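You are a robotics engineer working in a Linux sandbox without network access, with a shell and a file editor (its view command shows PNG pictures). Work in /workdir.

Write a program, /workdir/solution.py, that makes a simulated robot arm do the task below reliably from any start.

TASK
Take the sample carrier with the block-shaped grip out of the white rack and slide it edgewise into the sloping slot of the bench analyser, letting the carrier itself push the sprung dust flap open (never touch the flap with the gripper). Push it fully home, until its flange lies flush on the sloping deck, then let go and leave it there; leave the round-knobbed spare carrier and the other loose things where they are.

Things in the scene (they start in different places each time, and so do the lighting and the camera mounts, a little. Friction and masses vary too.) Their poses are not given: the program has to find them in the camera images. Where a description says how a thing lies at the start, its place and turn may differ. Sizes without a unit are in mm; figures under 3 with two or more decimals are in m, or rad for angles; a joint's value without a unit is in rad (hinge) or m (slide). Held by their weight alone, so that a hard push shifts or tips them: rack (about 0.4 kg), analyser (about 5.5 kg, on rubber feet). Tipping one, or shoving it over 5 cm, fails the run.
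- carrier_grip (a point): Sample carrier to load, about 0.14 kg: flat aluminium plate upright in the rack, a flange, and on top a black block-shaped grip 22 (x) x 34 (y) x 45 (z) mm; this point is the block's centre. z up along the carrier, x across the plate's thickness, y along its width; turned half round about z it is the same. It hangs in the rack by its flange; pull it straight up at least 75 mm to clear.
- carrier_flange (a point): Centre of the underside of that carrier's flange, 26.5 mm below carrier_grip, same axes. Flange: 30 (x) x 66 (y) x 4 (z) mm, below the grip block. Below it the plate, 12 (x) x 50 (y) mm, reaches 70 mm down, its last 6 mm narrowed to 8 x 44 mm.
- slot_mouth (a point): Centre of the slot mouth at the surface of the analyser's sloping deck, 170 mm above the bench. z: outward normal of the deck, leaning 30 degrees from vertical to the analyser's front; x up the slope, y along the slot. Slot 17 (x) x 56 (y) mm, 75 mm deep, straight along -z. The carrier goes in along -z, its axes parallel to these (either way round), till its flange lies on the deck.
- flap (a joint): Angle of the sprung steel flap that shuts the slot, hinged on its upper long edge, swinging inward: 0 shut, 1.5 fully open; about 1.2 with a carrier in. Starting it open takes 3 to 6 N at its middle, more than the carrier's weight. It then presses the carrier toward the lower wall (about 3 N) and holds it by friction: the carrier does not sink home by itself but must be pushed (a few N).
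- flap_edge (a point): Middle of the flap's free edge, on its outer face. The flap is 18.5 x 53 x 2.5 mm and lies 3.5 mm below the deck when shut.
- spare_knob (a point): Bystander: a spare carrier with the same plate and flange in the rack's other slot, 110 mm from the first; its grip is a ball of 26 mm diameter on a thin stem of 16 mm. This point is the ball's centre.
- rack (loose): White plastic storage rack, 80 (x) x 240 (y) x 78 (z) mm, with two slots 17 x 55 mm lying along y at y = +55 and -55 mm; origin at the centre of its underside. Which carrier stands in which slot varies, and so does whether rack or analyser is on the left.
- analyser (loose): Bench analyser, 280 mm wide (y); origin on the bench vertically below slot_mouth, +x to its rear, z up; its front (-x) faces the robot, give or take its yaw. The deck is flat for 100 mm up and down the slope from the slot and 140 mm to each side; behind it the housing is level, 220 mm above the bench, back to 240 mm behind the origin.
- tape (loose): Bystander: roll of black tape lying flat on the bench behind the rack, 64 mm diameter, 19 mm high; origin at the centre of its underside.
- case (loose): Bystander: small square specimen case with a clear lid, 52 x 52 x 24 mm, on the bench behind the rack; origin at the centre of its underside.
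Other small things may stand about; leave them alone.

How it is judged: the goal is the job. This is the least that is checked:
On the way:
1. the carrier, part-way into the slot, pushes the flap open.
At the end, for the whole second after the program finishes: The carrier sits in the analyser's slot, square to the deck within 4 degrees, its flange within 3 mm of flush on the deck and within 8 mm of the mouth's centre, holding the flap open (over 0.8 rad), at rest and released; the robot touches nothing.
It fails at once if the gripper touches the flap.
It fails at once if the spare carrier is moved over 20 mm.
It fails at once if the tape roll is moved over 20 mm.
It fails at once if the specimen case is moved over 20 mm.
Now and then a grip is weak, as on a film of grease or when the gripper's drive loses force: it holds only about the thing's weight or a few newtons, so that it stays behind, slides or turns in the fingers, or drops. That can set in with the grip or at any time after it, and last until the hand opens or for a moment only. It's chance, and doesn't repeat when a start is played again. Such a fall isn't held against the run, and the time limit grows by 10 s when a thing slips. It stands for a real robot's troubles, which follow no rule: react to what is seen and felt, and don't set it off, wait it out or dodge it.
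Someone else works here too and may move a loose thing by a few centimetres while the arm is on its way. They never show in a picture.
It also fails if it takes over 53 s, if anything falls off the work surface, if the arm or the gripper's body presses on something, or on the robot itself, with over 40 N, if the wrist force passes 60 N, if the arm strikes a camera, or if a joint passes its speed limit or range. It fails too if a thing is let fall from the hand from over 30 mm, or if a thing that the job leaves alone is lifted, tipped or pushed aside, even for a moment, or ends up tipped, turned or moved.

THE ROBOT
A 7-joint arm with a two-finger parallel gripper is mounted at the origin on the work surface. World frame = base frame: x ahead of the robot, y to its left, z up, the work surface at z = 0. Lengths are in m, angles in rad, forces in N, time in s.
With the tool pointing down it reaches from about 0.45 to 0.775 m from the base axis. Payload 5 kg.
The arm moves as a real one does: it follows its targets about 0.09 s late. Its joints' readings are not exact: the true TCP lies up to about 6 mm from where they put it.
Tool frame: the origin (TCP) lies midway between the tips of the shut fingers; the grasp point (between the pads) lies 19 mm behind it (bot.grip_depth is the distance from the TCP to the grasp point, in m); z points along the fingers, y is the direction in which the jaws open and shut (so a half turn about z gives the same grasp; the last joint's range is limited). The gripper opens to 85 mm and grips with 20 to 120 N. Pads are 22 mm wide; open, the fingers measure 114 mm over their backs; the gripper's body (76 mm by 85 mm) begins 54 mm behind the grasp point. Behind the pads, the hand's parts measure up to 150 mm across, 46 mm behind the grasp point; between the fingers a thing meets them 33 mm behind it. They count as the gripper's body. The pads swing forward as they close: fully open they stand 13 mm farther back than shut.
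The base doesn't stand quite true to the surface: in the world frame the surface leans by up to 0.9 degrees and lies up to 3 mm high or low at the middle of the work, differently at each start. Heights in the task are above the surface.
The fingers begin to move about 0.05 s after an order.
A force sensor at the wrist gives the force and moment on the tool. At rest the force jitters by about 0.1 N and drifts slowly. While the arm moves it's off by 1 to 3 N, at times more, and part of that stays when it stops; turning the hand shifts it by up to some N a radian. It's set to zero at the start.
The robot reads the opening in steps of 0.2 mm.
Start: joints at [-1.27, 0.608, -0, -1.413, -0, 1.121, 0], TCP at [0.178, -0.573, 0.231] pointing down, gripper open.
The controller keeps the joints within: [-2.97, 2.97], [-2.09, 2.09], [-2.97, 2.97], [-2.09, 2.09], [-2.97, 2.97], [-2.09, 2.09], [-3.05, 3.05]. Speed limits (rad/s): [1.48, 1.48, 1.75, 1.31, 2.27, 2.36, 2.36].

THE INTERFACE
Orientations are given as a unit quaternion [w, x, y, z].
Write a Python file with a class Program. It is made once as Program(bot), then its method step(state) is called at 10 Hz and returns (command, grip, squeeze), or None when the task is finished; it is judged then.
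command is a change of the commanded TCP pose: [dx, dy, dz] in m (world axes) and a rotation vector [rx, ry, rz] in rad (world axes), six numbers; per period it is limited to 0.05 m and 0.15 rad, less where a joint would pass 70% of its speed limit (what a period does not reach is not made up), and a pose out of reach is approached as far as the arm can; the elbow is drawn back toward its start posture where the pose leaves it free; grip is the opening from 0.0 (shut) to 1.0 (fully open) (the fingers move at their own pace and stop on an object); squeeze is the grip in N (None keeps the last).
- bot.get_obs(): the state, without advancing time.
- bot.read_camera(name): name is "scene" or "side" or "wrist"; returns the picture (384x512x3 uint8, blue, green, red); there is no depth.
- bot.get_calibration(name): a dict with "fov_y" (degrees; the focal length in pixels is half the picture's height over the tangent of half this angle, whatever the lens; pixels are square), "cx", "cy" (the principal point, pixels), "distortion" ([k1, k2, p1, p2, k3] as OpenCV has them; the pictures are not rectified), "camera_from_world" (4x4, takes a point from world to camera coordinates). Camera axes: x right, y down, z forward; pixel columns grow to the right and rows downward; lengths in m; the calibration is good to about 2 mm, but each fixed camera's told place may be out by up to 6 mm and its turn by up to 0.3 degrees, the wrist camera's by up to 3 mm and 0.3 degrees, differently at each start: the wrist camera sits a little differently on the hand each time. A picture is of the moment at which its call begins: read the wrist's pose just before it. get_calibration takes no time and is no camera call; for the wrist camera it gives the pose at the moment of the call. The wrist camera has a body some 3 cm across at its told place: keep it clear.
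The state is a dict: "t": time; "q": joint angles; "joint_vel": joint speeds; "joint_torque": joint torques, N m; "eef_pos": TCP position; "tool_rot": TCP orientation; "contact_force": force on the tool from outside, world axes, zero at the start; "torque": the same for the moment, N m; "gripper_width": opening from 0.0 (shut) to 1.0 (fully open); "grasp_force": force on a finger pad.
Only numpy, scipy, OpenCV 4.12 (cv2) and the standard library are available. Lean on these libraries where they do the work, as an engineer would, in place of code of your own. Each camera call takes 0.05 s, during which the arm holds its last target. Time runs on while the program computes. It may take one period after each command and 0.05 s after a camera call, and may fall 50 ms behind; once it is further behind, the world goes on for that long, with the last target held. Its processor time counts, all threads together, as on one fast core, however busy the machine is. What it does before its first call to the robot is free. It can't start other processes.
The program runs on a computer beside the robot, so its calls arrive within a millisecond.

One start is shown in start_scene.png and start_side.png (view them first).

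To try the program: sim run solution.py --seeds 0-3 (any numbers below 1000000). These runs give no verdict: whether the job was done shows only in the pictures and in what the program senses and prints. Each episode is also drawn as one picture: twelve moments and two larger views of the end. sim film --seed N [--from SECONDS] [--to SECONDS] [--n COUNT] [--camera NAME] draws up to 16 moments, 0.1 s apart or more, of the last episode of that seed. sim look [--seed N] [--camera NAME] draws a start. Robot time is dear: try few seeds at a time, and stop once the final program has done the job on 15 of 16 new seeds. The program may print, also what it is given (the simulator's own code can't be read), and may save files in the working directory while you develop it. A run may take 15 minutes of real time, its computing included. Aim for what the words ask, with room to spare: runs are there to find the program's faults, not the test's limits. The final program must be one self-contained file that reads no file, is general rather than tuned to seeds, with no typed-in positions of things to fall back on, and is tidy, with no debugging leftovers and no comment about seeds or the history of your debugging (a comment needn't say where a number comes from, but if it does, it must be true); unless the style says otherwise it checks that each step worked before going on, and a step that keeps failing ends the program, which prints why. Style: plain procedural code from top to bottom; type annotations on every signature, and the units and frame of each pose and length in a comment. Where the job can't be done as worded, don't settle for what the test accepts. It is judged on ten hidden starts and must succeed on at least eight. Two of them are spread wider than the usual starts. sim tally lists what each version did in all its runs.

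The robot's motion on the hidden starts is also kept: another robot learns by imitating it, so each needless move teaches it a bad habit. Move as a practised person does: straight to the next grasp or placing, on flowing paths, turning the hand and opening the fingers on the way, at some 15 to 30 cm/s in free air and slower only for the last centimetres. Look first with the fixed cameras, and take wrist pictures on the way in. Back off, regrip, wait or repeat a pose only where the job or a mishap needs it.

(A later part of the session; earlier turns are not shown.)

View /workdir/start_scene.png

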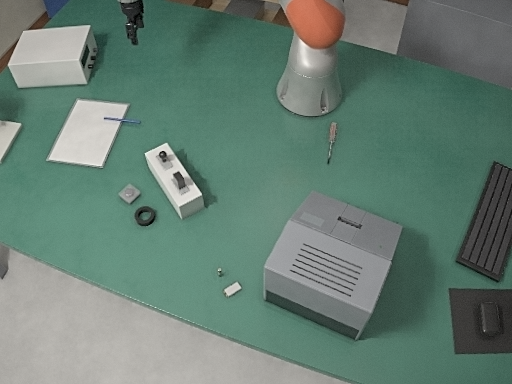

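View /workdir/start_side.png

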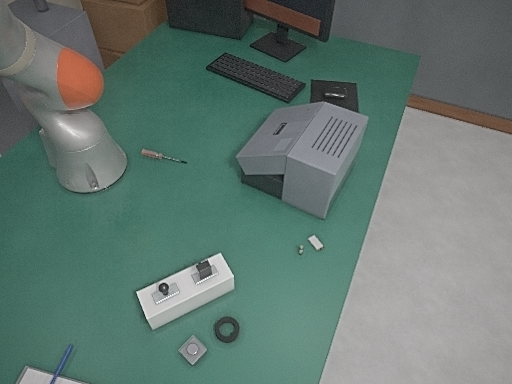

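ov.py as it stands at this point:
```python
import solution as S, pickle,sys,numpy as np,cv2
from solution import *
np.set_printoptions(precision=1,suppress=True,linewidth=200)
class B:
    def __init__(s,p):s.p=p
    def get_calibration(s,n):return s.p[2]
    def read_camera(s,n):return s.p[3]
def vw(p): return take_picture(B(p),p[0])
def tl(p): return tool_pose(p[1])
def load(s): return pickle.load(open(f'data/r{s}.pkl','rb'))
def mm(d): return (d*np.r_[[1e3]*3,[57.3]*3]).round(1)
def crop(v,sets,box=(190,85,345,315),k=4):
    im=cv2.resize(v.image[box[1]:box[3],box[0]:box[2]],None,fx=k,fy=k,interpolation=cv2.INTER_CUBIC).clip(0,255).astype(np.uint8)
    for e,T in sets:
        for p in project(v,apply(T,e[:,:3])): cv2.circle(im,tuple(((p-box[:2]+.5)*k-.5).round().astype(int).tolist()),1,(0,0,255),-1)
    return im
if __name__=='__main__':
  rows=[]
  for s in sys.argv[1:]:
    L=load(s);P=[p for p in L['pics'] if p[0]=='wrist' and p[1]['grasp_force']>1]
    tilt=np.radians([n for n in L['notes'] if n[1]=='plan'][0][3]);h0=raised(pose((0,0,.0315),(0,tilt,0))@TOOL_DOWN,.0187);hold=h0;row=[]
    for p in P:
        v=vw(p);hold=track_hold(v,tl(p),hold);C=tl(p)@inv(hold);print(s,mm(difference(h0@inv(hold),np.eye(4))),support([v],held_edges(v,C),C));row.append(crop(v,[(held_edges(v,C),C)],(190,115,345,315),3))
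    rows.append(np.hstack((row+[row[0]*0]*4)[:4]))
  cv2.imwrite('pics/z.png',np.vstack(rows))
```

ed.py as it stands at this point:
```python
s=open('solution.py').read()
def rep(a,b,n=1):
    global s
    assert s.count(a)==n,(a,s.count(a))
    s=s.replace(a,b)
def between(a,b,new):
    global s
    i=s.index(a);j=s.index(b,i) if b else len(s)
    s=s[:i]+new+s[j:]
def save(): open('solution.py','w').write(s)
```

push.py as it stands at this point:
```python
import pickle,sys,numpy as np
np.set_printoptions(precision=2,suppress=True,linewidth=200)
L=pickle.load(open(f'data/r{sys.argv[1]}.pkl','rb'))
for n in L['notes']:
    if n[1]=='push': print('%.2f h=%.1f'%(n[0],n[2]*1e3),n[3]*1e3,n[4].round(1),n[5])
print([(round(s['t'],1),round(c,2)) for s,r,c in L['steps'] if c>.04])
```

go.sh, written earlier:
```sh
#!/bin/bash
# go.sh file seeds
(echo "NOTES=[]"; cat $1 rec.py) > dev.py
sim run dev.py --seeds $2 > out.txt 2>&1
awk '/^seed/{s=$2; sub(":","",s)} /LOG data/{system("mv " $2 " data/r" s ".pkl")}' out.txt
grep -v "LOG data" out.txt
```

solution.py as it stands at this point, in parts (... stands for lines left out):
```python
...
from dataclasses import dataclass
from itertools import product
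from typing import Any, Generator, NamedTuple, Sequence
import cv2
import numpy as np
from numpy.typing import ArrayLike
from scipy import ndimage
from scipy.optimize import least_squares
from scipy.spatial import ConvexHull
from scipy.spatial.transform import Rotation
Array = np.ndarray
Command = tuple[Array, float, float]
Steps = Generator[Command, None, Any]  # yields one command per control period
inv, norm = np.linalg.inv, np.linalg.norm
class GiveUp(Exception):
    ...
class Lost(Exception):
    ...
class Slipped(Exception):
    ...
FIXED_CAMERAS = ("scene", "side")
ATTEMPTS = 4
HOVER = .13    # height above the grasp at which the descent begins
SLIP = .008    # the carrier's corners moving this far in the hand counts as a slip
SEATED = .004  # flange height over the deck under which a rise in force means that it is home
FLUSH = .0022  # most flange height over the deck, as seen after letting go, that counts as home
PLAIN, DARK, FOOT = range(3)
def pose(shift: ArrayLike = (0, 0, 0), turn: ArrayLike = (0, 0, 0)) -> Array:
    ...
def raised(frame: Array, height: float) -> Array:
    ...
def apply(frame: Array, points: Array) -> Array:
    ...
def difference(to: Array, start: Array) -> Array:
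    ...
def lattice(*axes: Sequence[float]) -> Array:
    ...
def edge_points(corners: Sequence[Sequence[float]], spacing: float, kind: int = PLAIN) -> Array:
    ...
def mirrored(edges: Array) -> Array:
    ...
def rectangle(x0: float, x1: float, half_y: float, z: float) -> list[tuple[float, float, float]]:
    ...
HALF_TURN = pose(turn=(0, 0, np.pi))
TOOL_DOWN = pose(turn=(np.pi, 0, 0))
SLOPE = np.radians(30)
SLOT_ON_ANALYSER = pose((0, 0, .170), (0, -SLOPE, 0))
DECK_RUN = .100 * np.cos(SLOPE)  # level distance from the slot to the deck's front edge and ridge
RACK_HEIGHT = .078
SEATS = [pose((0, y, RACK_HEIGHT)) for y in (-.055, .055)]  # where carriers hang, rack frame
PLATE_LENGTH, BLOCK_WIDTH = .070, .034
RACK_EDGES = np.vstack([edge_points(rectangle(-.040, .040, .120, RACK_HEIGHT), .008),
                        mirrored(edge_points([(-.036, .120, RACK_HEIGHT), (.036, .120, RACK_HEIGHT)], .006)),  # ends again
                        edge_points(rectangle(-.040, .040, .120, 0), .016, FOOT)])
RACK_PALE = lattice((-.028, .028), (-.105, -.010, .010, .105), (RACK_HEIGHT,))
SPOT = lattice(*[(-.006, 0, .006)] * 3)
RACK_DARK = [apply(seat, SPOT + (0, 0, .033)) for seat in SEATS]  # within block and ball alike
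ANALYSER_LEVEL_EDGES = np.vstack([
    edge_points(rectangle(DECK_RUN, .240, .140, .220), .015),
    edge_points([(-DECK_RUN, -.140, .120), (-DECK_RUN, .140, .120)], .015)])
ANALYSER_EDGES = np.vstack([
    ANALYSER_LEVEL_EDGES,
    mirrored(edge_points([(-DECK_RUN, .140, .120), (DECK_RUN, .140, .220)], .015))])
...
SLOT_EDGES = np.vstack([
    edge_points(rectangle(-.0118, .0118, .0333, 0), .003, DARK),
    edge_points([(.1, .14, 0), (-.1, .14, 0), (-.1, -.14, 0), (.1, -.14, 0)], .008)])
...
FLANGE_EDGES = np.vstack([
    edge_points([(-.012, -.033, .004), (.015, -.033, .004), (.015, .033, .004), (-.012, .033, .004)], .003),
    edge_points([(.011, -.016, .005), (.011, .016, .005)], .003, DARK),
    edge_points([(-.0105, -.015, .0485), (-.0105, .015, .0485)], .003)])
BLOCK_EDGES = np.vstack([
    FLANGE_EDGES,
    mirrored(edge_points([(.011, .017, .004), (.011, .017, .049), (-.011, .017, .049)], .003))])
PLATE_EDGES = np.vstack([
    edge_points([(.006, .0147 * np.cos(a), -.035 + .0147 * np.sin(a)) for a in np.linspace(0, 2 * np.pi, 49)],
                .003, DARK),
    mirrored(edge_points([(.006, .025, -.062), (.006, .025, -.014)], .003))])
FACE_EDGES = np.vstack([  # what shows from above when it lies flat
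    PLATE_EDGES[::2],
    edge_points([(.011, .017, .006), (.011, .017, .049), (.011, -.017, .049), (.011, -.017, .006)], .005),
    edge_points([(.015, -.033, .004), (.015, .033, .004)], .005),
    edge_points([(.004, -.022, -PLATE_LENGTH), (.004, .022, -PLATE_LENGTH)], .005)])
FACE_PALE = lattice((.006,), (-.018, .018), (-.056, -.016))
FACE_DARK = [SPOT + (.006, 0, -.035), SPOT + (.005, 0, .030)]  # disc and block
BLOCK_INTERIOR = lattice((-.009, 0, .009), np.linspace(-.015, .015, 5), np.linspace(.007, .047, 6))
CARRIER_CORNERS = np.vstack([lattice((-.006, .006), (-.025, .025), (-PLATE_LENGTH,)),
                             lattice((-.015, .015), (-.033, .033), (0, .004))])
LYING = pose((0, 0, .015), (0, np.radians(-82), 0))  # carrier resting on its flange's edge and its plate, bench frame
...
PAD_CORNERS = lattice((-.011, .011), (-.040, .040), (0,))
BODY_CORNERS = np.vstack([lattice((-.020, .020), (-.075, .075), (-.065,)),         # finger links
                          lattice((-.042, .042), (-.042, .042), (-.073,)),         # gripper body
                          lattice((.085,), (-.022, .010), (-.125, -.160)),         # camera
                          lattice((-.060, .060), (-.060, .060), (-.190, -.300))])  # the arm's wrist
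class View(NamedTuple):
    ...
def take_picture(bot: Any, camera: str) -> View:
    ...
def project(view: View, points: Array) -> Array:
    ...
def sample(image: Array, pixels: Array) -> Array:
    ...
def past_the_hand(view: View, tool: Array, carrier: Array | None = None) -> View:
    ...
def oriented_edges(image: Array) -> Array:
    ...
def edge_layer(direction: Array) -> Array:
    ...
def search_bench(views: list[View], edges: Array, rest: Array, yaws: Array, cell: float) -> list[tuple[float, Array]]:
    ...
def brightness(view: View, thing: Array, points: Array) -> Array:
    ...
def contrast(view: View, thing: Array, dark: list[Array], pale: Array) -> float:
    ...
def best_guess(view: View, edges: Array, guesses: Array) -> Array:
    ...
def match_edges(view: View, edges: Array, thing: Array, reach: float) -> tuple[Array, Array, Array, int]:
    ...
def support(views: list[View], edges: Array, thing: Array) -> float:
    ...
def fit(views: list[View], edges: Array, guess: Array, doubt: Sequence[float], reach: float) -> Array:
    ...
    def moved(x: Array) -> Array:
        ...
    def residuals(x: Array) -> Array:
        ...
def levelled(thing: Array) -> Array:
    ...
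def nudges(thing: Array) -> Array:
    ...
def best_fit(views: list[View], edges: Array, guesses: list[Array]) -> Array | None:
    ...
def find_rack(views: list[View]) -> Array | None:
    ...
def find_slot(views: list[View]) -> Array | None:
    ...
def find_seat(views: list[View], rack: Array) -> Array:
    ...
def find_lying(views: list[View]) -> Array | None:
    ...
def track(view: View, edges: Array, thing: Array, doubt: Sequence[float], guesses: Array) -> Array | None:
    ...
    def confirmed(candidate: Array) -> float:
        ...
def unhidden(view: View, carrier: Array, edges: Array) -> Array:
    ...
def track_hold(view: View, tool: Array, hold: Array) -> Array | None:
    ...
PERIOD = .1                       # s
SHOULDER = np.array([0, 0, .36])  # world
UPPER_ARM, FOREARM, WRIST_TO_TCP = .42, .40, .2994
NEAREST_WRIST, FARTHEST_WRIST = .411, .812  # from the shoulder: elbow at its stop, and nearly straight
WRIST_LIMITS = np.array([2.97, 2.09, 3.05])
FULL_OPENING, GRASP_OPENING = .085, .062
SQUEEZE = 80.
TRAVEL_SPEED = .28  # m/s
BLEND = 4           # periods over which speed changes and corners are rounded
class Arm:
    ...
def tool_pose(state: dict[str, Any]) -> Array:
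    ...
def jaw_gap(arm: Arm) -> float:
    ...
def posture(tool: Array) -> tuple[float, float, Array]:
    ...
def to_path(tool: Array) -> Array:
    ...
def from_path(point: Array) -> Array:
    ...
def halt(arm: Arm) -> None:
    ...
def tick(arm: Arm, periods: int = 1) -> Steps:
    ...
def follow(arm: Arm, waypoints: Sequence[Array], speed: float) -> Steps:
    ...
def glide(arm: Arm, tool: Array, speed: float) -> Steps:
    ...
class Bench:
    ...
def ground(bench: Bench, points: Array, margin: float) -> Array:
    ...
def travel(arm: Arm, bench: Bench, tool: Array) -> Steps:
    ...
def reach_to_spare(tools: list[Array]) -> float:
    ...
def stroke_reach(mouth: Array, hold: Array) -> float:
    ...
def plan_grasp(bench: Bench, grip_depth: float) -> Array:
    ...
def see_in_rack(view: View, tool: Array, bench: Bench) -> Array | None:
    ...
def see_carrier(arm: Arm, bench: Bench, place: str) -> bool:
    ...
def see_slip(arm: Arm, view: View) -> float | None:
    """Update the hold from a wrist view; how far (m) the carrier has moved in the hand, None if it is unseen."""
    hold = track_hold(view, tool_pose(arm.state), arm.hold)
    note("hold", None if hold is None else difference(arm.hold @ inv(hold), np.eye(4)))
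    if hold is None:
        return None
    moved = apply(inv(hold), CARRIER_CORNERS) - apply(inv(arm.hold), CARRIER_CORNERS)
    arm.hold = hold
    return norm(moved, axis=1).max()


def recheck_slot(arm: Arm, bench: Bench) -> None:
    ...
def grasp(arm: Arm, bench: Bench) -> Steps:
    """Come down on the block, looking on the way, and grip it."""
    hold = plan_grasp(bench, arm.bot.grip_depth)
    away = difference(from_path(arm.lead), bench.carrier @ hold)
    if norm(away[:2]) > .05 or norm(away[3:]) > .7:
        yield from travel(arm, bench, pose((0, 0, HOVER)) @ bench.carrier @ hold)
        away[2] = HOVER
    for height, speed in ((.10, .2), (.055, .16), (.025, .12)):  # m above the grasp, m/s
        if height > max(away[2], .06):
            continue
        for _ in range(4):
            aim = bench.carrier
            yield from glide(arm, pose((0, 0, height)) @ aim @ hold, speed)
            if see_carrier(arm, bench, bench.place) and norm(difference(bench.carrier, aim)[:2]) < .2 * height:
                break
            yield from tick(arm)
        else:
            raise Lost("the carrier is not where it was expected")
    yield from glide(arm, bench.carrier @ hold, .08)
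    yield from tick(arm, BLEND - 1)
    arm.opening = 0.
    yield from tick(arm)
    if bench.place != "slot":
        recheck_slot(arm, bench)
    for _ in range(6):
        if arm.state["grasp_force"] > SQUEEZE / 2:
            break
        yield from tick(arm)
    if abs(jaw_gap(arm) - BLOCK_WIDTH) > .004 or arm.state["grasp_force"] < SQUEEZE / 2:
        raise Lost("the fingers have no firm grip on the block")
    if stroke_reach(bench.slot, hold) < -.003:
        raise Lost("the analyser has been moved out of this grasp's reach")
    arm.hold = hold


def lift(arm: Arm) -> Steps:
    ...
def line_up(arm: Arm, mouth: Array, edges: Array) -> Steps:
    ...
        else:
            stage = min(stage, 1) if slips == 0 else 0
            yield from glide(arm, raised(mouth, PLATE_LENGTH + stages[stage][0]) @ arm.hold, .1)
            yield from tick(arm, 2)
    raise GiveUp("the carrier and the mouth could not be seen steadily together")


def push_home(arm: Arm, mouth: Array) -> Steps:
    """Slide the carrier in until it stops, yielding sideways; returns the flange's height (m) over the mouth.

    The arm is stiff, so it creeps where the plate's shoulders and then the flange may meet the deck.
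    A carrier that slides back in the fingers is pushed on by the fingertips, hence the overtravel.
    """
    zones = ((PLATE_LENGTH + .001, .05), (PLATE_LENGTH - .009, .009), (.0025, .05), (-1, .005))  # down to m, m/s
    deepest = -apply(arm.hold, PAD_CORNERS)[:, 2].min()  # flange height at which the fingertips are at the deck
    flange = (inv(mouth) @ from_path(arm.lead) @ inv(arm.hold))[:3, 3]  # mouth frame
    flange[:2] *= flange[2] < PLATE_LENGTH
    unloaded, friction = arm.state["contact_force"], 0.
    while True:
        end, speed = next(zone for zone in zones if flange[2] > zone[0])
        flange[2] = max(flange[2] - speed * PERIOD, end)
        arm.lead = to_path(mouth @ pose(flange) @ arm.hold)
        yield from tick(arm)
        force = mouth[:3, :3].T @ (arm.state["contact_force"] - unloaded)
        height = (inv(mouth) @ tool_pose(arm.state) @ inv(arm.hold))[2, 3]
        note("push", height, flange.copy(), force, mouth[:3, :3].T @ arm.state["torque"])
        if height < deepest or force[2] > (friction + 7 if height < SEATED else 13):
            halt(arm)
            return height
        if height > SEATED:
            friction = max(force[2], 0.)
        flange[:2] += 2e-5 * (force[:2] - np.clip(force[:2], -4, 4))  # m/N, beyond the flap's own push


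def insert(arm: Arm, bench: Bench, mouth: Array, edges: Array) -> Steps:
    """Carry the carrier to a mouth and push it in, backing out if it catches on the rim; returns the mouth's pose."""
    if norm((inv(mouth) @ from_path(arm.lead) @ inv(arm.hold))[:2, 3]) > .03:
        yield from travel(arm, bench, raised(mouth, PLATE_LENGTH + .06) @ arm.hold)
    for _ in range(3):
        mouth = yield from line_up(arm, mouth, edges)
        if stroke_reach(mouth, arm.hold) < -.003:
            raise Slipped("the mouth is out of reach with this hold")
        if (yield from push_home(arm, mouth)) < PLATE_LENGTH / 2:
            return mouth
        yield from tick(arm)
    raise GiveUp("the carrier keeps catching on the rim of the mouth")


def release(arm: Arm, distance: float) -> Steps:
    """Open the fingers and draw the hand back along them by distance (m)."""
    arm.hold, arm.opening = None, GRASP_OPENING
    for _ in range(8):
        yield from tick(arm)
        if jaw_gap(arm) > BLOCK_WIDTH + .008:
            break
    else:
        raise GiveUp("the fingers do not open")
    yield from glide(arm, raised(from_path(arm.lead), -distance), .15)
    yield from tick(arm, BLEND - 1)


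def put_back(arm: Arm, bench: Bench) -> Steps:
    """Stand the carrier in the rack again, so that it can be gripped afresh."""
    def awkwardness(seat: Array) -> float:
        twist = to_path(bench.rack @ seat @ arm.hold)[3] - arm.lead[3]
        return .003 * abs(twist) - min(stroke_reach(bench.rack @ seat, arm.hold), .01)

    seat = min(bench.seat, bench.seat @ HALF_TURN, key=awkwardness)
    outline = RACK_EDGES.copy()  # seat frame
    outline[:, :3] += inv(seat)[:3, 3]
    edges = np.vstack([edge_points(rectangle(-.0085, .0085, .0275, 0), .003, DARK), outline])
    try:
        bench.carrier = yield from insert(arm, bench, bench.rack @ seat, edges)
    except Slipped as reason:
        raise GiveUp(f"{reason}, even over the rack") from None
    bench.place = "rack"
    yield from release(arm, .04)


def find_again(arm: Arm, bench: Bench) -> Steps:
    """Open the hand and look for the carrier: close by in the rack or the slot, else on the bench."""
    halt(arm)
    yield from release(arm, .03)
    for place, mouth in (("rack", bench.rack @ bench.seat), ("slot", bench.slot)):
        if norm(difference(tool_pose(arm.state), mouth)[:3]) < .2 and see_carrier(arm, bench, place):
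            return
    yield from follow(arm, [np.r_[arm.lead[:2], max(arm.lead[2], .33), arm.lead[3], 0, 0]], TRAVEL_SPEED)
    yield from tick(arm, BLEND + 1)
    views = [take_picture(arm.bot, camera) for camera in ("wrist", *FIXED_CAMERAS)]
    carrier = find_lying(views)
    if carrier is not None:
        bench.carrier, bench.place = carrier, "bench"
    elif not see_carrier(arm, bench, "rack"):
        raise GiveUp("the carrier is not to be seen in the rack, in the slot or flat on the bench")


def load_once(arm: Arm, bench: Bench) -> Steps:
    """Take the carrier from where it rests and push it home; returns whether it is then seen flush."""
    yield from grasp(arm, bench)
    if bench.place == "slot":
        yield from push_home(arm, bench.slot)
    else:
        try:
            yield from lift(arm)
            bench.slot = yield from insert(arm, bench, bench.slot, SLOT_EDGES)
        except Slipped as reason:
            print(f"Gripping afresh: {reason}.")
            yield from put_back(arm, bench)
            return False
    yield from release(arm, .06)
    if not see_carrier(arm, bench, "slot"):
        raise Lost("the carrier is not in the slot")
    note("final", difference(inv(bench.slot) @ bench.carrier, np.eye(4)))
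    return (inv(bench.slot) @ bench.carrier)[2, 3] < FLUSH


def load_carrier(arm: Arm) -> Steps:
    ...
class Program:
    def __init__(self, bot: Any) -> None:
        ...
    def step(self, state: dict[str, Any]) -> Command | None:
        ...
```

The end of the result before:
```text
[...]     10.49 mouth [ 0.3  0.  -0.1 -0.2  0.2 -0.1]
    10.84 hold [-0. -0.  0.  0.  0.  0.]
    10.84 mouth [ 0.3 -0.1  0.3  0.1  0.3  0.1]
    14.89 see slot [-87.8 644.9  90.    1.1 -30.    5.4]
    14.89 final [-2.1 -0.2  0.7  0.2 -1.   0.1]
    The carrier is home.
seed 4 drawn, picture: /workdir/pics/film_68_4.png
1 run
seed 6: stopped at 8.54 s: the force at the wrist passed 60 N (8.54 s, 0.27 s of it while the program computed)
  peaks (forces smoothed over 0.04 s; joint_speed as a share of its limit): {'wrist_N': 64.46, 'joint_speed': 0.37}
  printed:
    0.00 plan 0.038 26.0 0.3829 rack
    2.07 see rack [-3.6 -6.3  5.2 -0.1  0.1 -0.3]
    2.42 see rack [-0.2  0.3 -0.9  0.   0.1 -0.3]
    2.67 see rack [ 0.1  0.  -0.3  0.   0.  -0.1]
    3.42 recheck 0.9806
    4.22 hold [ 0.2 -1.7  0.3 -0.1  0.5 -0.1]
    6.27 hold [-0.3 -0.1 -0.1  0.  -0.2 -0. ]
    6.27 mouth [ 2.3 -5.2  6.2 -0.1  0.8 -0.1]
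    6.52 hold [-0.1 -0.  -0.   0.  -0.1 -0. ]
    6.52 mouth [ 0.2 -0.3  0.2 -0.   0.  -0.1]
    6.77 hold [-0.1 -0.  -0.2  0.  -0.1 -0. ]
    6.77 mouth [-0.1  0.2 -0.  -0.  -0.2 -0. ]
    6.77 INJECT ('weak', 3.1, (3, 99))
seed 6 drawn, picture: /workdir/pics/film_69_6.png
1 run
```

```bash
cd /workdir; sed -i "s/if a\[0\]!='push': print.*/if a[0]!='push': print('%.2f'%NOW[0],*map(f,a))\n    elif FAULT and len(FAULT[2])>2: print('%.2f h %.1f'%(NOW[0],a[1]*1e3),a[2]*1e3,a[3],a[4]*10)/; s/^        if len(arg)>2: print.*//" rec.py; ./go.sh solution.py 6 "('weak',3.1,(3,99,1))" | tail -26; sim film --seed 6 --from 7.3 --to 8.6 --n 12 --camera wrist
```

```text
    6.23 hold [-0.4 -0.1 -0.1  0.  -0.2 -0. ]
    6.23 mouth [ 2.4 -5.2  6.2 -0.   0.8 -0.1]
    6.48 hold [-0.1 -0.  -0.1  0.1 -0.2  0. ]
    6.48 mouth [ 0.  -0.2  0.1 -0.   0.1 -0.1]
    6.73 hold [-0.1 -0.  -0.1  0.   0.  -0.1]
    6.73 mouth [-0.1  0.2 -0.1 -0.1 -0.2 -0. ]
    6.73 INJECT ('weak', 3.1, (3, 99, 1))
    6.88 h 82.8 [ 0. -0. 71.] [-0.3 -0.5  0.9] [ 0.1  1.6 -0.1]
    6.98 h 77.7 [ 0.   0.  70.1] [-0.  -0.6  0.1] [-0.3  1.2 -0.2]
    7.08 h 73.9 [ 0.   0.  69.2] [-0.6 -0.7  0.4] [-0.3  1.4 -0.1]
    7.18 h 71.2 [ 0.   0.  68.3] [ 0.1 -0.7 -0.1] [-0.3  1.4  0.2]
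    7.28 h 69.5 [ 0.   0.  67.4] [ 0.1 -0.8  0.3] [-0.2  1.4 -0.1]
    7.38 h 68.5 [ 0.   0.  66.5] [ 0.1 -0.6  0.4] [-0.2  1.5 -0.1]
    7.48 h 67.6 [ 0.   0.  65.6] [-0.1 -1.   0.2] [-0.3  1.4 -0.1]
    7.58 h 66.7 [ 0.   0.  64.7] [-0.2 -1.1  0.3] [-0.   1.2  0.1]
    7.68 h 65.8 [ 0.   0.  63.8] [ 0.  -0.3  0.1] [-0.1  1.5 -0.3]
    7.78 h 65.0 [ 0.   0.  62.9] [-0.1 -0.3  4.9] [-0.7  5.1  0. ]
    7.88 h 64.1 [ 0.  0. 62.] [-0.  -0.4  5.7] [-0.5  5.5 -0.1]
    7.98 h 63.2 [ 0.   0.  61.1] [ 0.1 -0.6  3.1] [-0.4  2.6 -0.1]
    8.08 h 62.3 [ 0.  0. 61.] [-0.1 -0.6  3. ] [-0.2  2.8 -0.2]
    8.18 h 61.3 [ 0.  0. 56.] [ 0.1 -0.9  5.1] [-0.2  4.1  0.1]
    8.28 h 59.4 [ 0.  0. 51.] [ 0.  -0.6  5.3] [-0.2  4.2 -0.4]
    8.38 h 56.4 [ 0.  0. 46.] [ 0.1 -0.9  6.1] [-0.4  4.7 -0.2]
    8.48 h 52.9 [ 0.  0. 41.] [ 9.6 -3.9 75.9] [-8.1 48.8  2.6]
seed 6 drawn, picture: /workdir/pics/film_70_6.png
1 run
picture: /workdir/pics/part_0_6.png
```

View /workdir/pics/part_0_6.png

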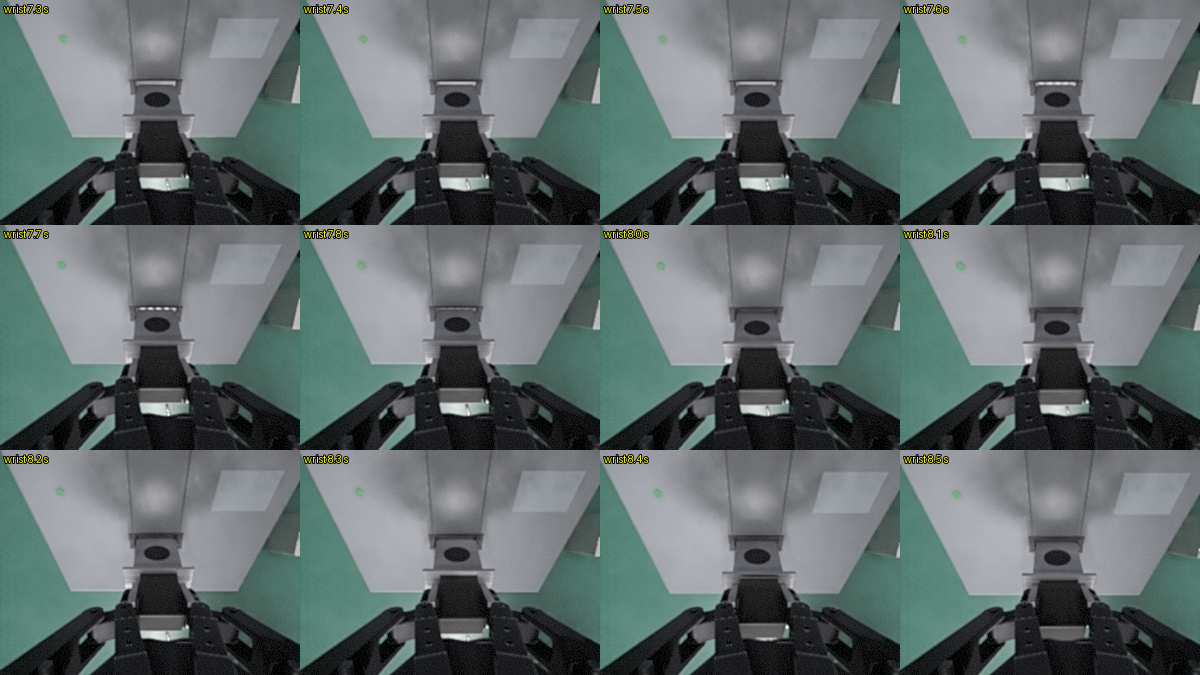

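```bash
cd /workdir; python3 - <<'E'
from ov import *
L=load(4)
for s,r,c in L['steps']:
    if 5.9<s['t']<10.3: print('%.2f'%s['t'],s['eef_pos']*1e3,s['contact_force'],s['torque']*10,'%.1f %.0f'%(s['gripper_width']*85,s['grasp_force']),r[1:])
P=[p for p in L['pics'] if p[0]=='wrist' and p[1]['t']>7][:3]
cv2.imwrite('pics/z.png',np.hstack([crop(vw(p),[]) for p in P]))
E
```

View /workdir/pics/z.png

```text
5.99 [ 485.9 -325.8  131.8] [ 0.6 -0.3 -0.2] [-1.8 -4.8 -0.1] 62.0 0 (0.7294117647058823, 80.0)
6.09 [ 485.7 -325.8  121.7] [ 1.   0.2 -0.3] [-1.5 -4.8  0.2] 62.0 0 (0.7294117647058823, 80.0)
6.19 [ 485.7 -325.8  112.8] [ 0.2  0.1 -0.2] [-1.6 -4.9 -0. ] 62.0 0 (0.7294117647058823, 80.0)
6.29 [ 485.7 -325.8  106. ] [ 0.3 -0.2 -0.1] [-1.8 -4.9  0.1] 62.0 0 (0.7294117647058823, 80.0)
6.39 [ 485.6 -325.8  101.4] [ 0.7 -0.4 -0.2] [-1.6 -4.8  0. ] 62.0 0 (0.0, 80.0)
6.49 [ 485.6 -325.8   98.8] [ 0.9  0.2 -0.4] [-1.6 -4.9  0. ] 56.1 0 (0.0, 80.0)
6.69 [ 485.7 -325.9   98.1] [0.4 0.6 3.9] [-0.7 -0.7 -0.5] 33.1 80 (0.0, 80.0)
6.79 [ 485.6 -325.8   99. ] [ 0.4 -0.  -2.4] [-1.9 -6.3  0.2] 33.1 79 (0.0, 80.0)
6.89 [ 485.6 -325.8  103.6] [ 1.   0.2 -2. ] [-2.1 -6.4  0. ] 33.1 79 (0.0, 80.0)
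6.99 [ 485.6 -325.8  111.9] [ 1.6  0.1 -2. ] [-2.1 -6.2  0.2] 33.7 22 (0.0, 80.0)
7.09 [ 485.6 -325.8  124.1] [ 0.5 -0.4 -2.6] [-2.1 -6.2 -0.1] 33.7 21 (0.0, 80.0)
7.19 [ 485.7 -325.9  138.8] [ 0.8 -0.5 -1.8] [-1.9 -6.1  0.2] 33.7 21 (0.0, 80.0)
7.29 [ 485.7 -325.9  153.8] [ 1.6 -0.2 -1.2] [-2.  -6.1  0.1] 33.7 21 (0.0, 80.0)
7.44 [ 485.7 -325.8  169.7] [ 0.1  0.  -3.7] [-2.2 -6.4  0.1] 33.7 21 (0.0, 80.0)
7.54 [ 486.4 -324.9  184.4] [ 0.8 -0.6 -1.8] [-2.3 -6.   0.4] 33.7 21 (0.0, 80.0)
7.64 [ 489.6 -321.   201.7] [-0.   0.5 -1.2] [-2.5 -5.6  0.2] 33.7 21 (0.0, 80.0)
7.74 [ 495.7 -313.1  219.1] [ 0.6 -1.5 -1. ] [-2.5 -5.3  0.3] 33.7 21 (0.0, 80.0)
7.84 [ 505.7 -299.5  234.3] [ 0.4 -1.3 -1.3] [-2.4 -5.4  0.5] 33.7 21 (0.0, 80.0)
7.94 [ 518.3 -280.8  246.5] [ 0.5  0.5 -1.2] [-2.2 -5.3  0.3] 33.7 21 (0.0, 80.0)
8.04 [ 531.8 -259.   254.7] [ 0.7 -0.6 -0.9] [-2.  -5.1  0.1] 33.7 21 (0.0, 80.0)
8.14 [ 545.2 -235.1  260.4] [ 0.8 -1.3 -0.9] [-1.9 -5.1 -0.1] 33.7 21 (0.0, 80.0)
8.24 [ 557.4 -210.5  265.7] [ 1.3 -0.4 -1.1] [-1.6 -4.9  0.2] 33.7 21 (0.0, 80.0)
8.34 [ 568.6 -185.3  271.1] [ 0.6  0.2 -1.5] [-1.6 -4.6  0. ] 33.7 21 (0.0, 80.0)
8.44 [ 578.6 -159.6  276.4] [-0.1  0.1 -1.7] [-1.3 -4.3  0. ] 33.7 21 (0.0, 80.0)
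8.54 [ 587.4 -133.6  281.7] [-0.5 -0.  -1.7] [-1.2 -4.1  0.1] 33.7 21 (0.0, 80.0)
8.64 [ 595.1 -107.1  286.9] [ 1.5 -0.8 -2.1] [-1.  -4.   0.2] 33.7 21 (0.0, 80.0)
8.74 [601.4 -80.3 292.2] [ 0.9  0.  -2.2] [-1.  -3.5  0. ] 33.7 21 (0.0, 80.0)
8.84 [606.6 -53.2 297.4] [ 0.7  0.8 -1.8] [-0.8 -3.2  0.2] 33.7 21 (0.0, 80.0)
8.94 [610.5 -25.9 302.7] [ 2.1  0.5 -2.3] [-0.6 -3.  -0.1] 33.7 21 (0.0, 80.0)
9.04 [613.2   1.5 307.9] [ 0.2 -0.3 -0.6] [-0.7 -2.7  0.2] 33.7 21 (0.0, 80.0)
9.14 [614.7  29.  313. ] [ 1.8 -1.2 -0. ] [-0.5 -2.4  0.2] 32.9 83 (0.0, 80.0)
9.24 [614.9  56.6 317.8] [ 1.9 -1.  -1.4] [-0.5 -2.1 -0. ] 32.9 83 (0.0, 80.0)
9.34 [613.9  84.2 320.9] [ 1.3 -0.3 -0.4] [-0.4 -1.9  0.2] 32.9 83 (0.0, 80.0)
9.44 [611.7 111.7 321.8] [ 1.8  0.4 -0.6] [-0.4 -1.7  0.2] 32.9 83 (0.0, 80.0)
9.54 [608.2 139.1 320.3] [ 0.9 -0.3  0.1] [-0.1 -1.4  0.1] 32.9 83 (0.0, 80.0)
9.64 [603.5 166.4 316.9] [ 1.9  0.3 -0.3] [-0.1 -1.2  0.1] 32.9 83 (0.0, 80.0)
9.74 [597.5 193.5 312.7] [ 1.1 -0.8 -0.3] [-0.1 -0.8 -0.1] 32.9 83 (0.0, 80.0)
9.84 [590.4 220.3 308.5] [ 0.9 -0.3 -0.8] [ 0.2 -0.5 -0. ] 32.9 83 (0.0, 80.0)
9.94 [582.1 246.7 304.3] [ 1.5 -0.4 -1. ] [ 0.2 -0.2  0.2] 32.9 83 (0.0, 80.0)
10.04 [572.7 272.8 300.1] [-0.7 -0.5 -2.4] [0.3 0.1 0.1] 32.9 83 (0.0, 80.0)
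10.14 [563.4 296.5 295.3] [ 0.3  1.5 -0.7] [ 0.8  0.9 -0.1] 32.9 83 (0.0, 80.0)
10.29 [557.1 314.9 288.4] [ 0.7 -1.3 -0.3] [-0.7  0.6 -0. ] 32.9 83 (0.0, 80.0)
```

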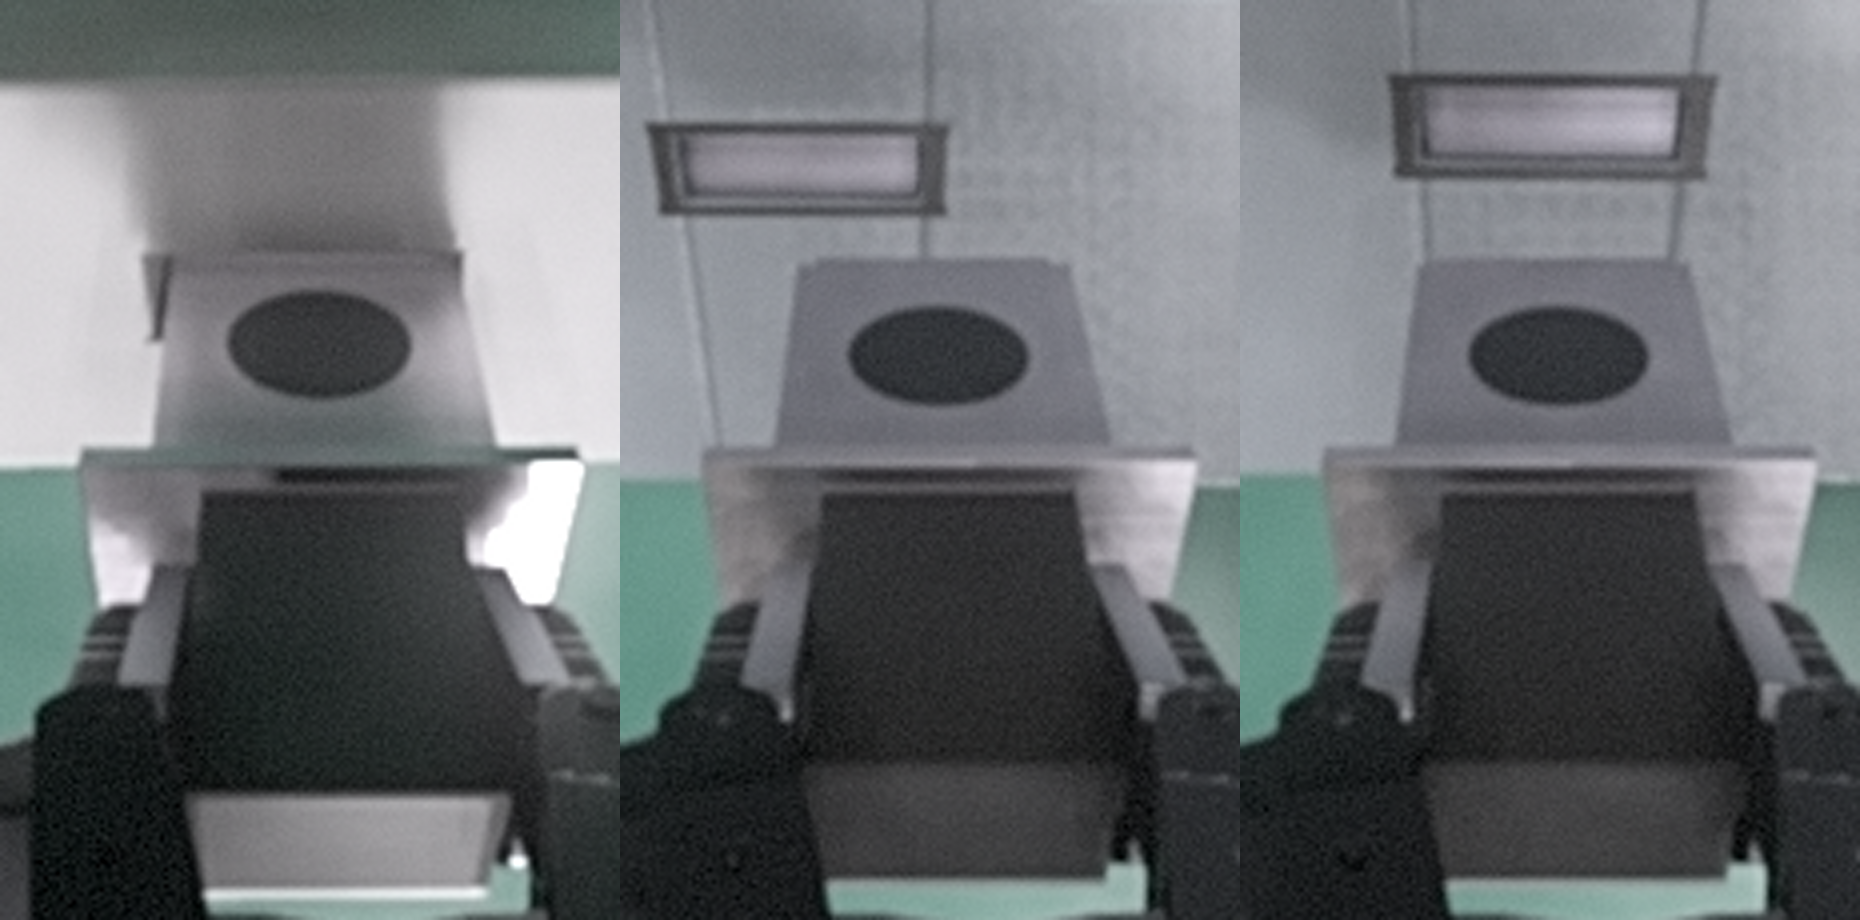

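```bash
cd /workdir; python3 - <<'E'
from ed import *
between("def push_home","def release",'''def flange_height(arm: Arm, mouth: Array, hold: Array) -> float:
    """Height (m) of the flange over a mouth if the carrier is in this hold."""
    return (inv(mouth) @ tool_pose(arm.state) @ inv(hold))[2, 3]


def push(arm: Arm, mouth: Array, unloaded: Array, zones: Sequence[tuple[float, float]], until: float) -> Steps:
    """Push along a mouth's axis, yielding sideways; returns whether the flange got down to until (m) unresisted.

    unloaded is the wrist's reading (N, world axes) in free air; zones give (down to this flange height in m, m/s).
    """
    flange = (inv(mouth) @ from_path(arm.lead) @ inv(arm.hold))[:3, 3]  # mouth frame
    flange[:2] *= flange[2] < PLATE_LENGTH  # centred while the tip is outside
    friction = 0.
    while flange_height(arm, mouth, arm.hold) > until:
        end, speed = next(zone for zone in zones if flange[2] > zone[0])
        flange[2] = max(flange[2] - speed * PERIOD, end)
        arm.lead = to_path(mouth @ pose(flange) @ arm.hold)
        yield from tick(arm)
        force = mouth[:3, :3].T @ (arm.state["contact_force"] - unloaded)
        nearly_home = flange_height(arm, mouth, arm.hold) < SEATED
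        note("push", flange_height(arm, mouth, arm.hold), flange.copy(), force, mouth[:3, :3].T @ arm.state["torque"])
        if force[2] > (friction + 7 if nearly_home else 13):
            halt(arm)
            return False
        if not nearly_home:
            friction = max(force[2], 0.)
        flange[:2] += 2e-5 * (force[:2] - np.clip(force[:2], -4, 4))  # m/N, beyond the flap's own push
    return True


def enter(arm: Arm, mouth: Array, unloaded: Array) -> Steps:
    """Creep in until the plate's shoulders are past the rim; if they catch, back out and return False.

    In a weak grip the flap swings a shoulder onto the rim, and the carrier then slides back in the fingers.
    """
    zones = ((PLATE_LENGTH + .0005, .05), (-np.inf, .010))
    slid = False
    if (yield from push(arm, mouth, unloaded, zones, PLATE_LENGTH - .009)):
        seen = track_hold(take_picture(arm.bot, "wrist"), tool_pose(arm.state), arm.hold)
        note("enter", None if seen is None else difference(arm.hold @ inv(seen), np.eye(4)))
        slid = seen is None or flange_height(arm, mouth, seen) - flange_height(arm, mouth, arm.hold) > .0017
        if not slid:
            return True
    halt(arm)
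    arm.lead = to_path(pose(.02 * mouth[:3, 2]) @ tool_pose(arm.state))
    yield from tick(arm, BLEND)
    yield from glide(arm, raised(mouth, PLATE_LENGTH + .04) @ arm.hold, .1)
    if slid:
        see_slip(arm, take_picture(arm.bot, "wrist"))
        raise Slipped("the carrier slid back in the fingers at the mouth")
    return False


def push_home(arm: Arm, mouth: Array, unloaded: Array) -> Steps:
    """Slide the entered carrier on until it stops, creeping at the end because the arm is stiff.

    If it slides back in the fingers their tips push on the flange, so the stroke may go on until they near the deck.
    """
    deepest = -apply(arm.hold, PAD_CORNERS)[:, 2].min()
    yield from push(arm, mouth, unloaded, ((.0025, .05), (-np.inf, .005)), deepest)
    halt(arm)


def insert(arm: Arm, bench: Bench, mouth: Array, edges: Array) -> Steps:
    """Carry the carrier to a mouth with these edges and push it in; returns the mouth's pose as seen."""
    if norm((inv(mouth) @ from_path(arm.lead) @ inv(arm.hold))[:2, 3]) > .03:
        yield from travel(arm, bench, raised(mouth, PLATE_LENGTH + .06) @ arm.hold)
    for _ in range(3):
        mouth = yield from line_up(arm, mouth, edges)
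        if stroke_reach(mouth, arm.hold) < -.003:
            raise Slipped("the mouth is out of reach with this hold")
        unloaded = arm.state["contact_force"]
        if (yield from enter(arm, mouth, unloaded)):
            yield from push_home(arm, mouth, unloaded)
            return mouth
    raise GiveUp("the carrier keeps catching on the rim of the mouth")


''')
between("    try:\n        bench.carrier = yield from insert","def find_again",'''    for _ in range(3):
        try:
            bench.carrier = yield from insert(arm, bench, bench.rack @ seat, edges)
        except Slipped:
            continue
        bench.place = "rack"
        yield from release(arm, .04)
        return
    raise GiveUp("the carrier keeps slipping and cannot be stood in the rack again")


''')
rep("""        yield from push_home(arm, bench.slot)
""","""        yield from push_home(arm, bench.slot, unloaded)
""")
rep("""    yield from grasp(arm, bench)
    if bench.place == "slot":""","""    unloaded = yield from grasp(arm, bench)
    if bench.place == "slot":""")
rep('''and grip it."""''','''and grip it; returns the wrist's free reading (N, world axes)."""''')
rep("    arm.opening = 0.\n","    unloaded, arm.opening = arm.state[\"contact_force\"], 0.\n")
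rep("""reach")
    arm.hold = hold
""","""reach")
    arm.hold = hold
    return unloaded
""")
save()
E
python3 - <<'E'
import glob,pickle
for f in sorted(glob.glob('/workdir/data/r*.pkl')):
    L=pickle.load(open(f,'rb'));w=[(round(s['t'],1),round(s['grasp_force'])) for s,r,c in L['steps'] if r and r[1]==0 and 1<s['grasp_force']<60]
    if len(w)>1:print(f,w[0],w[-1])
E
./go.sh solution.py 6 "('weak',3.1,(3,99))";./go.sh solution.py 1 "('weak',1.2,(2.2,99))"; ./go.sh solution.py 2 "('weak',5.9,(1,99))"
```

```text
/workdir/data/r4.pkl (7.0, 22) (9.0, 21)
seed 6: ran (26.37 s, 0.27 s of it while the program computed)
  peaks (forces smoothed over 0.04 s; joint_speed as a share of its limit): {'wrist_N': 22.5, 'joint_speed': 0.37}
  printed:
    0.00 plan 0.038 26.0 0.3829 rack
    2.02 see rack [-3.7 -6.2  5.1 -0.   0.1 -0.4]
    2.37 see rack [-0.2  0.3 -0.9  0.   0.1 -0.2]
    2.62 see rack [ 0.1  0.  -0.2 -0.   0.  -0.1]
    3.37 recheck 0.9854
    4.17 hold [ 0.3 -1.7  0.3 -0.1  0.6 -0.1]
    6.22 hold [-0.4 -0.1 -0.1  0.  -0.3 -0. ]
    6.22 mouth [ 2.3 -5.2  6.2 -0.1  0.8 -0.1]
    6.47 hold [-0.1 -0.  -0.1  0.  -0.1 -0. ]
    6.47 mouth [ 0.1 -0.2  0.1 -0.   0.  -0.2]
    6.72 hold [-0.2 -0.  -0.2  0.  -0.1 -0. ]
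    6.72 mouth [-0.   0.1  0.  -0.  -0.2  0. ]
    6.72 INJECT ('weak', 3.1, (3, 99))
    8.07 enter [-3.9  0.1  3.   0.1  1.  -0. ]
    8.72 hold [-3.9  0.1  3.1  0.1  1.  -0. ]
    Gripping afresh: the carrier slid back in the fingers at the mouth.
    10.67 hold [ 0.3  0.1  0.1 -0.1  0.4  0. ]
    10.67 mouth [-0.6  0.6  0.7 -0.1  0.6  0. ]
    10.92 hold [ 0.   0.   0.  -0.1  0.   0. ]
    10.92 mouth [ 0.5 -0.1  0.1 -0.1  0.1  0.1]
    11.27 hold [-0.1  0.  -0.1 -0.  -0.1  0. ]
    11.27 mouth [ 0.5  0.1 -0.  -0.1  0.1  0.1]
    12.62 enter [ 0.1  0.   0.1  0.  -0.1  0. ]
    15.77 plan 0.038 26.0 0.3839 rack
    15.97 see rack [-0.2  0.1 -2.5  0.4 -1.  -0.5]
    16.22 see rack [ 0.1 -0.1 -0.  -0.1  0.2  0.4]
    17.02 recheck 0.9854
    17.82 hold [ 0.  -1.6  0.2 -0.1  0.5 -0.1]
    19.87 hold [-0.4 -0.1 -0.2  0.1 -0.3 -0. ]
    19.87 mouth [ 2.3 -5.1  6.3 -0.   0.7 -0.2]
    20.12 hold [-0.1 -0.  -0.1  0.  -0.  -0. ]
    20.12 mouth [ 0.2 -0.2  0.2  0.   0.1 -0.1]
    20.37 hold [-0.2 -0.  -0.2 -0.  -0.2 -0. ]
    20.37 mouth [-0.   0.1 -0.1 -0.  -0.2 -0. ]
    21.72 enter [-0.1  0.   0.  -0.   0.  -0. ]
    24.87 see slot [-22.1 438.2  90.7   0.8 -30.5   2.1]
    24.87 final [-2.8 -0.1 -1.   0.1 -0.8  0. ]
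    The carrier is home.
seed 6 drawn, picture: /workdir/pics/film_71_6.png
1 run
seed 1: stopped at 11.82 s: the force at the wrist passed 60 N (11.82 s, 0.33 s of it while the program computed)
  peaks (forces smoothed over 0.04 s; joint_speed as a share of its limit): {'wrist_N': 65.36, 'joint_speed': 0.42}
  printed:
    0.00 plan 0.038 26.0 -0.3733 rack
    4.18 see rack [-1.2 -1.7  7.9 -0.1  0.1 -0.5]
    4.53 see rack [-0.3  0.2 -0.9 -0.1  0.1  0.4]
    4.78 see rack [ 0.   0.1 -0.4 -0.   0.  -0.1]
    5.53 recheck 0.7233
    6.33 hold [-0.3  1.4 -0.5 -0.1  0.2 -0.1]
    6.98 INJECT ('weak', 1.2, (2.2, 99))
    8.58 hold [-0.8 -0.1  0.  -0.1  0.4 -0.1]
    8.58 mouth [-2.5  0.8  7.4  0.1 -0.2  0.2]
    8.88 hold [-6.6 -0.  -0.3 -0.   9.4 -0. ]
    8.88 mouth [ 0.2  0.3 -0.   0.   0.2 -0.2]
    9.43 hold [ 0.  -0.   0.1  0.   0.1 -0. ]
    9.43 mouth [ 0.4  0.1 -0.1  0.1  0.1 -0. ]
    9.68 hold [-0.2 -0.1 -0.2  0.1 -0.2  0. ]
    9.68 mouth [ 0.3  0.  -0.1  0.   0.  -0. ]
    10.03 hold [-0.1 -0.1 -0.1  0.1 -0.   0.1]
    10.03 mouth [ 0.2 -0.   0.2  0.   0.1  0. ]
    11.38 enter [-1.9 -0.   1.4  0.   2.6  0.1]
seed 1 drawn, picture: /workdir/pics/film_72_1.png
1 run
seed 2: ran (12.84 s, 0.24 s of it while the program computed)
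  peaks (forces smoothed over 0.04 s; joint_speed as a share of its limit): {'wrist_N': 10.3, 'joint_speed': 0.35}
  printed:
    0.00 plan 0.038 26.0 -0.1475 rack
    1.84 see rack [  2.1 -11.8   2.2  -0.1   0.2   0.5]
    2.09 see rack [-0.3 -0.2 -1.1  0.   0.  -1.5]
    2.44 see rack [-0.3  0.1 -0.8 -0.   0.1  0.4]
    3.19 recheck 0.6845
    3.99 hold [ 0.7 -1.   0.9 -0.1 -0.2  0.1]
    6.44 hold [-0.9 -0.2 -0.6  0.  -0.6 -0. ]
    6.44 mouth [ 0.5 -9.   4.6 -0.4 -0.8 -0.7]
    6.79 hold [ 0.1  0.   0.1  0.  -0.1 -0. ]
    6.79 mouth [ 0.5 -1.   0.  -0.1  0.2  0.2]
    7.04 hold [ 0.1 -0.   0.1  0.   0.1 -0. ]
    7.04 mouth [ 0.3  0.   0.5  0.2  0.4 -0.1]
    8.39 enter [-0.   0.  -0.  -0.1  0.1  0. ]
    9.34 INJECT ('weak', 5.9, (1, 99))
    11.34 see slot [-213.2  530.3   95.6    8.3  -29.5   27.8]
    11.34 final [-3.6 -0.2 -0.3  0.3  0.4 -0.6]
    The carrier is home.
seed 2 drawn, picture: /workdir/pics/film_73_2.png
1 run
```

```bash
cd /workdir; python3 - <<'E'
from ed import *
between("    zones = ((PLATE_LENGTH + .0005","def push_home",'''    hold, slip = arm.hold, 0.
    if (yield from push(arm, mouth, unloaded, ((PLATE_LENGTH + .0005, .05), (-np.inf, .010)), PLATE_LENGTH - .009)):
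        slip = see_slip(arm, take_picture(arm.bot, "wrist"))
        if slip is not None and slip < .002:
            arm.hold = hold
            return True
    halt(arm)
    arm.lead = to_path(pose(.02 * mouth[:3, 2]) @ tool_pose(arm.state))
    yield from tick(arm, BLEND)
    yield from glide(arm, raised(mouth, PLATE_LENGTH + .04) @ hold, .1)
    if slip != 0:
        raise Slipped("the carrier gave way in the fingers at the mouth")
    return False


''')
rep("swings a shoulder onto the rim, and the carrier then slides back in the fingers.","swings a shoulder onto the rim, which shows as movement in the fingers.")
between("def flange_height","def push(",'''def flange_height(arm: Arm, mouth: Array) -> float:
    """Height (m) of the held carrier's flange over a mouth."""
    return (inv(mouth) @ tool_pose(arm.state) @ inv(arm.hold))[2, 3]


''')
rep("flange_height(arm, mouth, arm.hold)","flange_height(arm, mouth)",3)
save()
E
./go.sh solution.py 1 "('weak',1.2,(2.2,99))"; ./go.sh solution.py 5 "('weak',1.0,(1.9,99))"; ./go.sh solution.py 8 "('weak',0.3,(1.0,0.45))"
```

```text
seed 1: ran (12.61 s, 1.21 s of it while the program computed)
  peaks (forces smoothed over 0.04 s; joint_speed as a share of its limit): {'wrist_N': 8.16, 'joint_speed': 0.42}
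  printed:
    0.00 plan 0.038 26.0 -0.3733 rack
    4.17 see rack [-1.3 -1.6  7.8 -0.1  0.1 -0.3]
    4.52 see rack [-0.3  0.1 -0.7 -0.1  0.1  0.1]
    4.77 see rack [-0.1  0.1 -0.4 -0.   0.1 -0.1]
    5.52 recheck 0.7184
    6.32 hold [-0.3  1.4 -0.6 -0.   0.1 -0.1]
    6.97 INJECT ('weak', 1.2, (2.2, 99))
    Looking for the carrier: the carrier left the fingers.
    9.47 see slot None
    10.02 see rack None
    Stopped: the carrier is not to be seen in the rack, in the slot or flat on the bench.
seed 1 drawn, picture: /workdir/pics/film_74_1.png
1 run
seed 5: ran (11.85 s, 1.0 s of it while the program computed)
  peaks (forces smoothed over 0.04 s; joint_speed as a share of its limit): {'wrist_N': 7.77, 'joint_speed': 0.35}
  printed:
    0.00 plan 0.038 34.0 2.5854 rack
    3.96 see rack [-0.8 -1.8  0.  -0.1  0.1 -2.9]
    4.31 see rack [ 0.4  0.  -0.8 -0.1  0.2  2.1]
    4.66 see rack [-0.3 -0.1 -0.5 -0.1  0.1 -0.4]
    5.41 recheck 0.7913
    6.21 hold [-0.4 -2.   0.5 -0.  -0.5  0.1]
    6.66 INJECT ('weak', 1.0, (1.9, 99))
    Looking for the carrier: the carrier left the fingers.
    9.46 see rack None
    Stopped: the carrier is not to be seen in the rack, in the slot or flat on the bench.
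seed 5 drawn, picture: /workdir/pics/film_75_5.png
1 run
seed 8: ran (16.52 s, 0.27 s of it while the program computed)
  peaks (forces smoothed over 0.04 s; joint_speed as a share of its limit): {'wrist_N': 18.49, 'joint_speed': 0.61}
  printed:
    0.00 plan 0.0371 24.0 0.284 rack
    2.57 see rack [ 1.   2.5  7.  -0.   0.2  0.8]
    2.92 see rack [-0.   0.1 -0.2 -0.   0.  -0.9]
    3.17 see rack [ 0.1  0.1 -0.5 -0.   0.1 -0.2]
    3.92 recheck 0.7136
    4.42 INJECT ('weak', 0.3, (1.0, 0.45))
    4.72 hold [-0.3 -0.2 -0.2  0.  -0.  -0. ]
    Looking for the carrier: the carrier left the fingers.
    5.97 see rack [-0.7  1.5  2.2 -0.1 -0.1 -0.7]
    5.97 plan 0.0351 24.0 0.2586 rack
    6.22 see rack [-0.  -0.4 -0.6  0.  -0.  -0.1]
    6.57 see rack [-0.1  0.  -1.1  0.   0.1 -0.4]
    6.82 see rack [ 0.2  0.3 -0.4 -0.   0.1  0.3]
    7.67 recheck 0.7233
    8.47 hold [-0.5 -0.2 -0.5 -0.  -0.1  0. ]
    10.32 hold [-0.3  0.1 -0.2 -0.  -0.1 -0. ]
    10.32 mouth [-3.1  1.4  5.  -0.4  0.1 -0.2]
    10.57 hold [-0.1 -0.  -0.   0.   0.  -0. ]
    10.57 mouth [ 0.6  0.   0.4 -0.3 -0.3  0.4]
    10.82 hold [-0.   0.  -0.  -0.1 -0.1  0. ]
    10.82 mouth [ 0.2  0.1  0.1 -0.2 -0.1 -0. ]
    12.17 hold [-0.1  0.  -0.  -0.2  0.   0. ]
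    15.02 see slot [-130.4  318.7   88.2    2.6  -30.2   11.3]
    15.02 final [-2.8 -0.4  0.1  0.5  0.1  0.1]
    The carrier is home.
seed 8 drawn, picture: /workdir/pics/film_76_8.png
1 run
```

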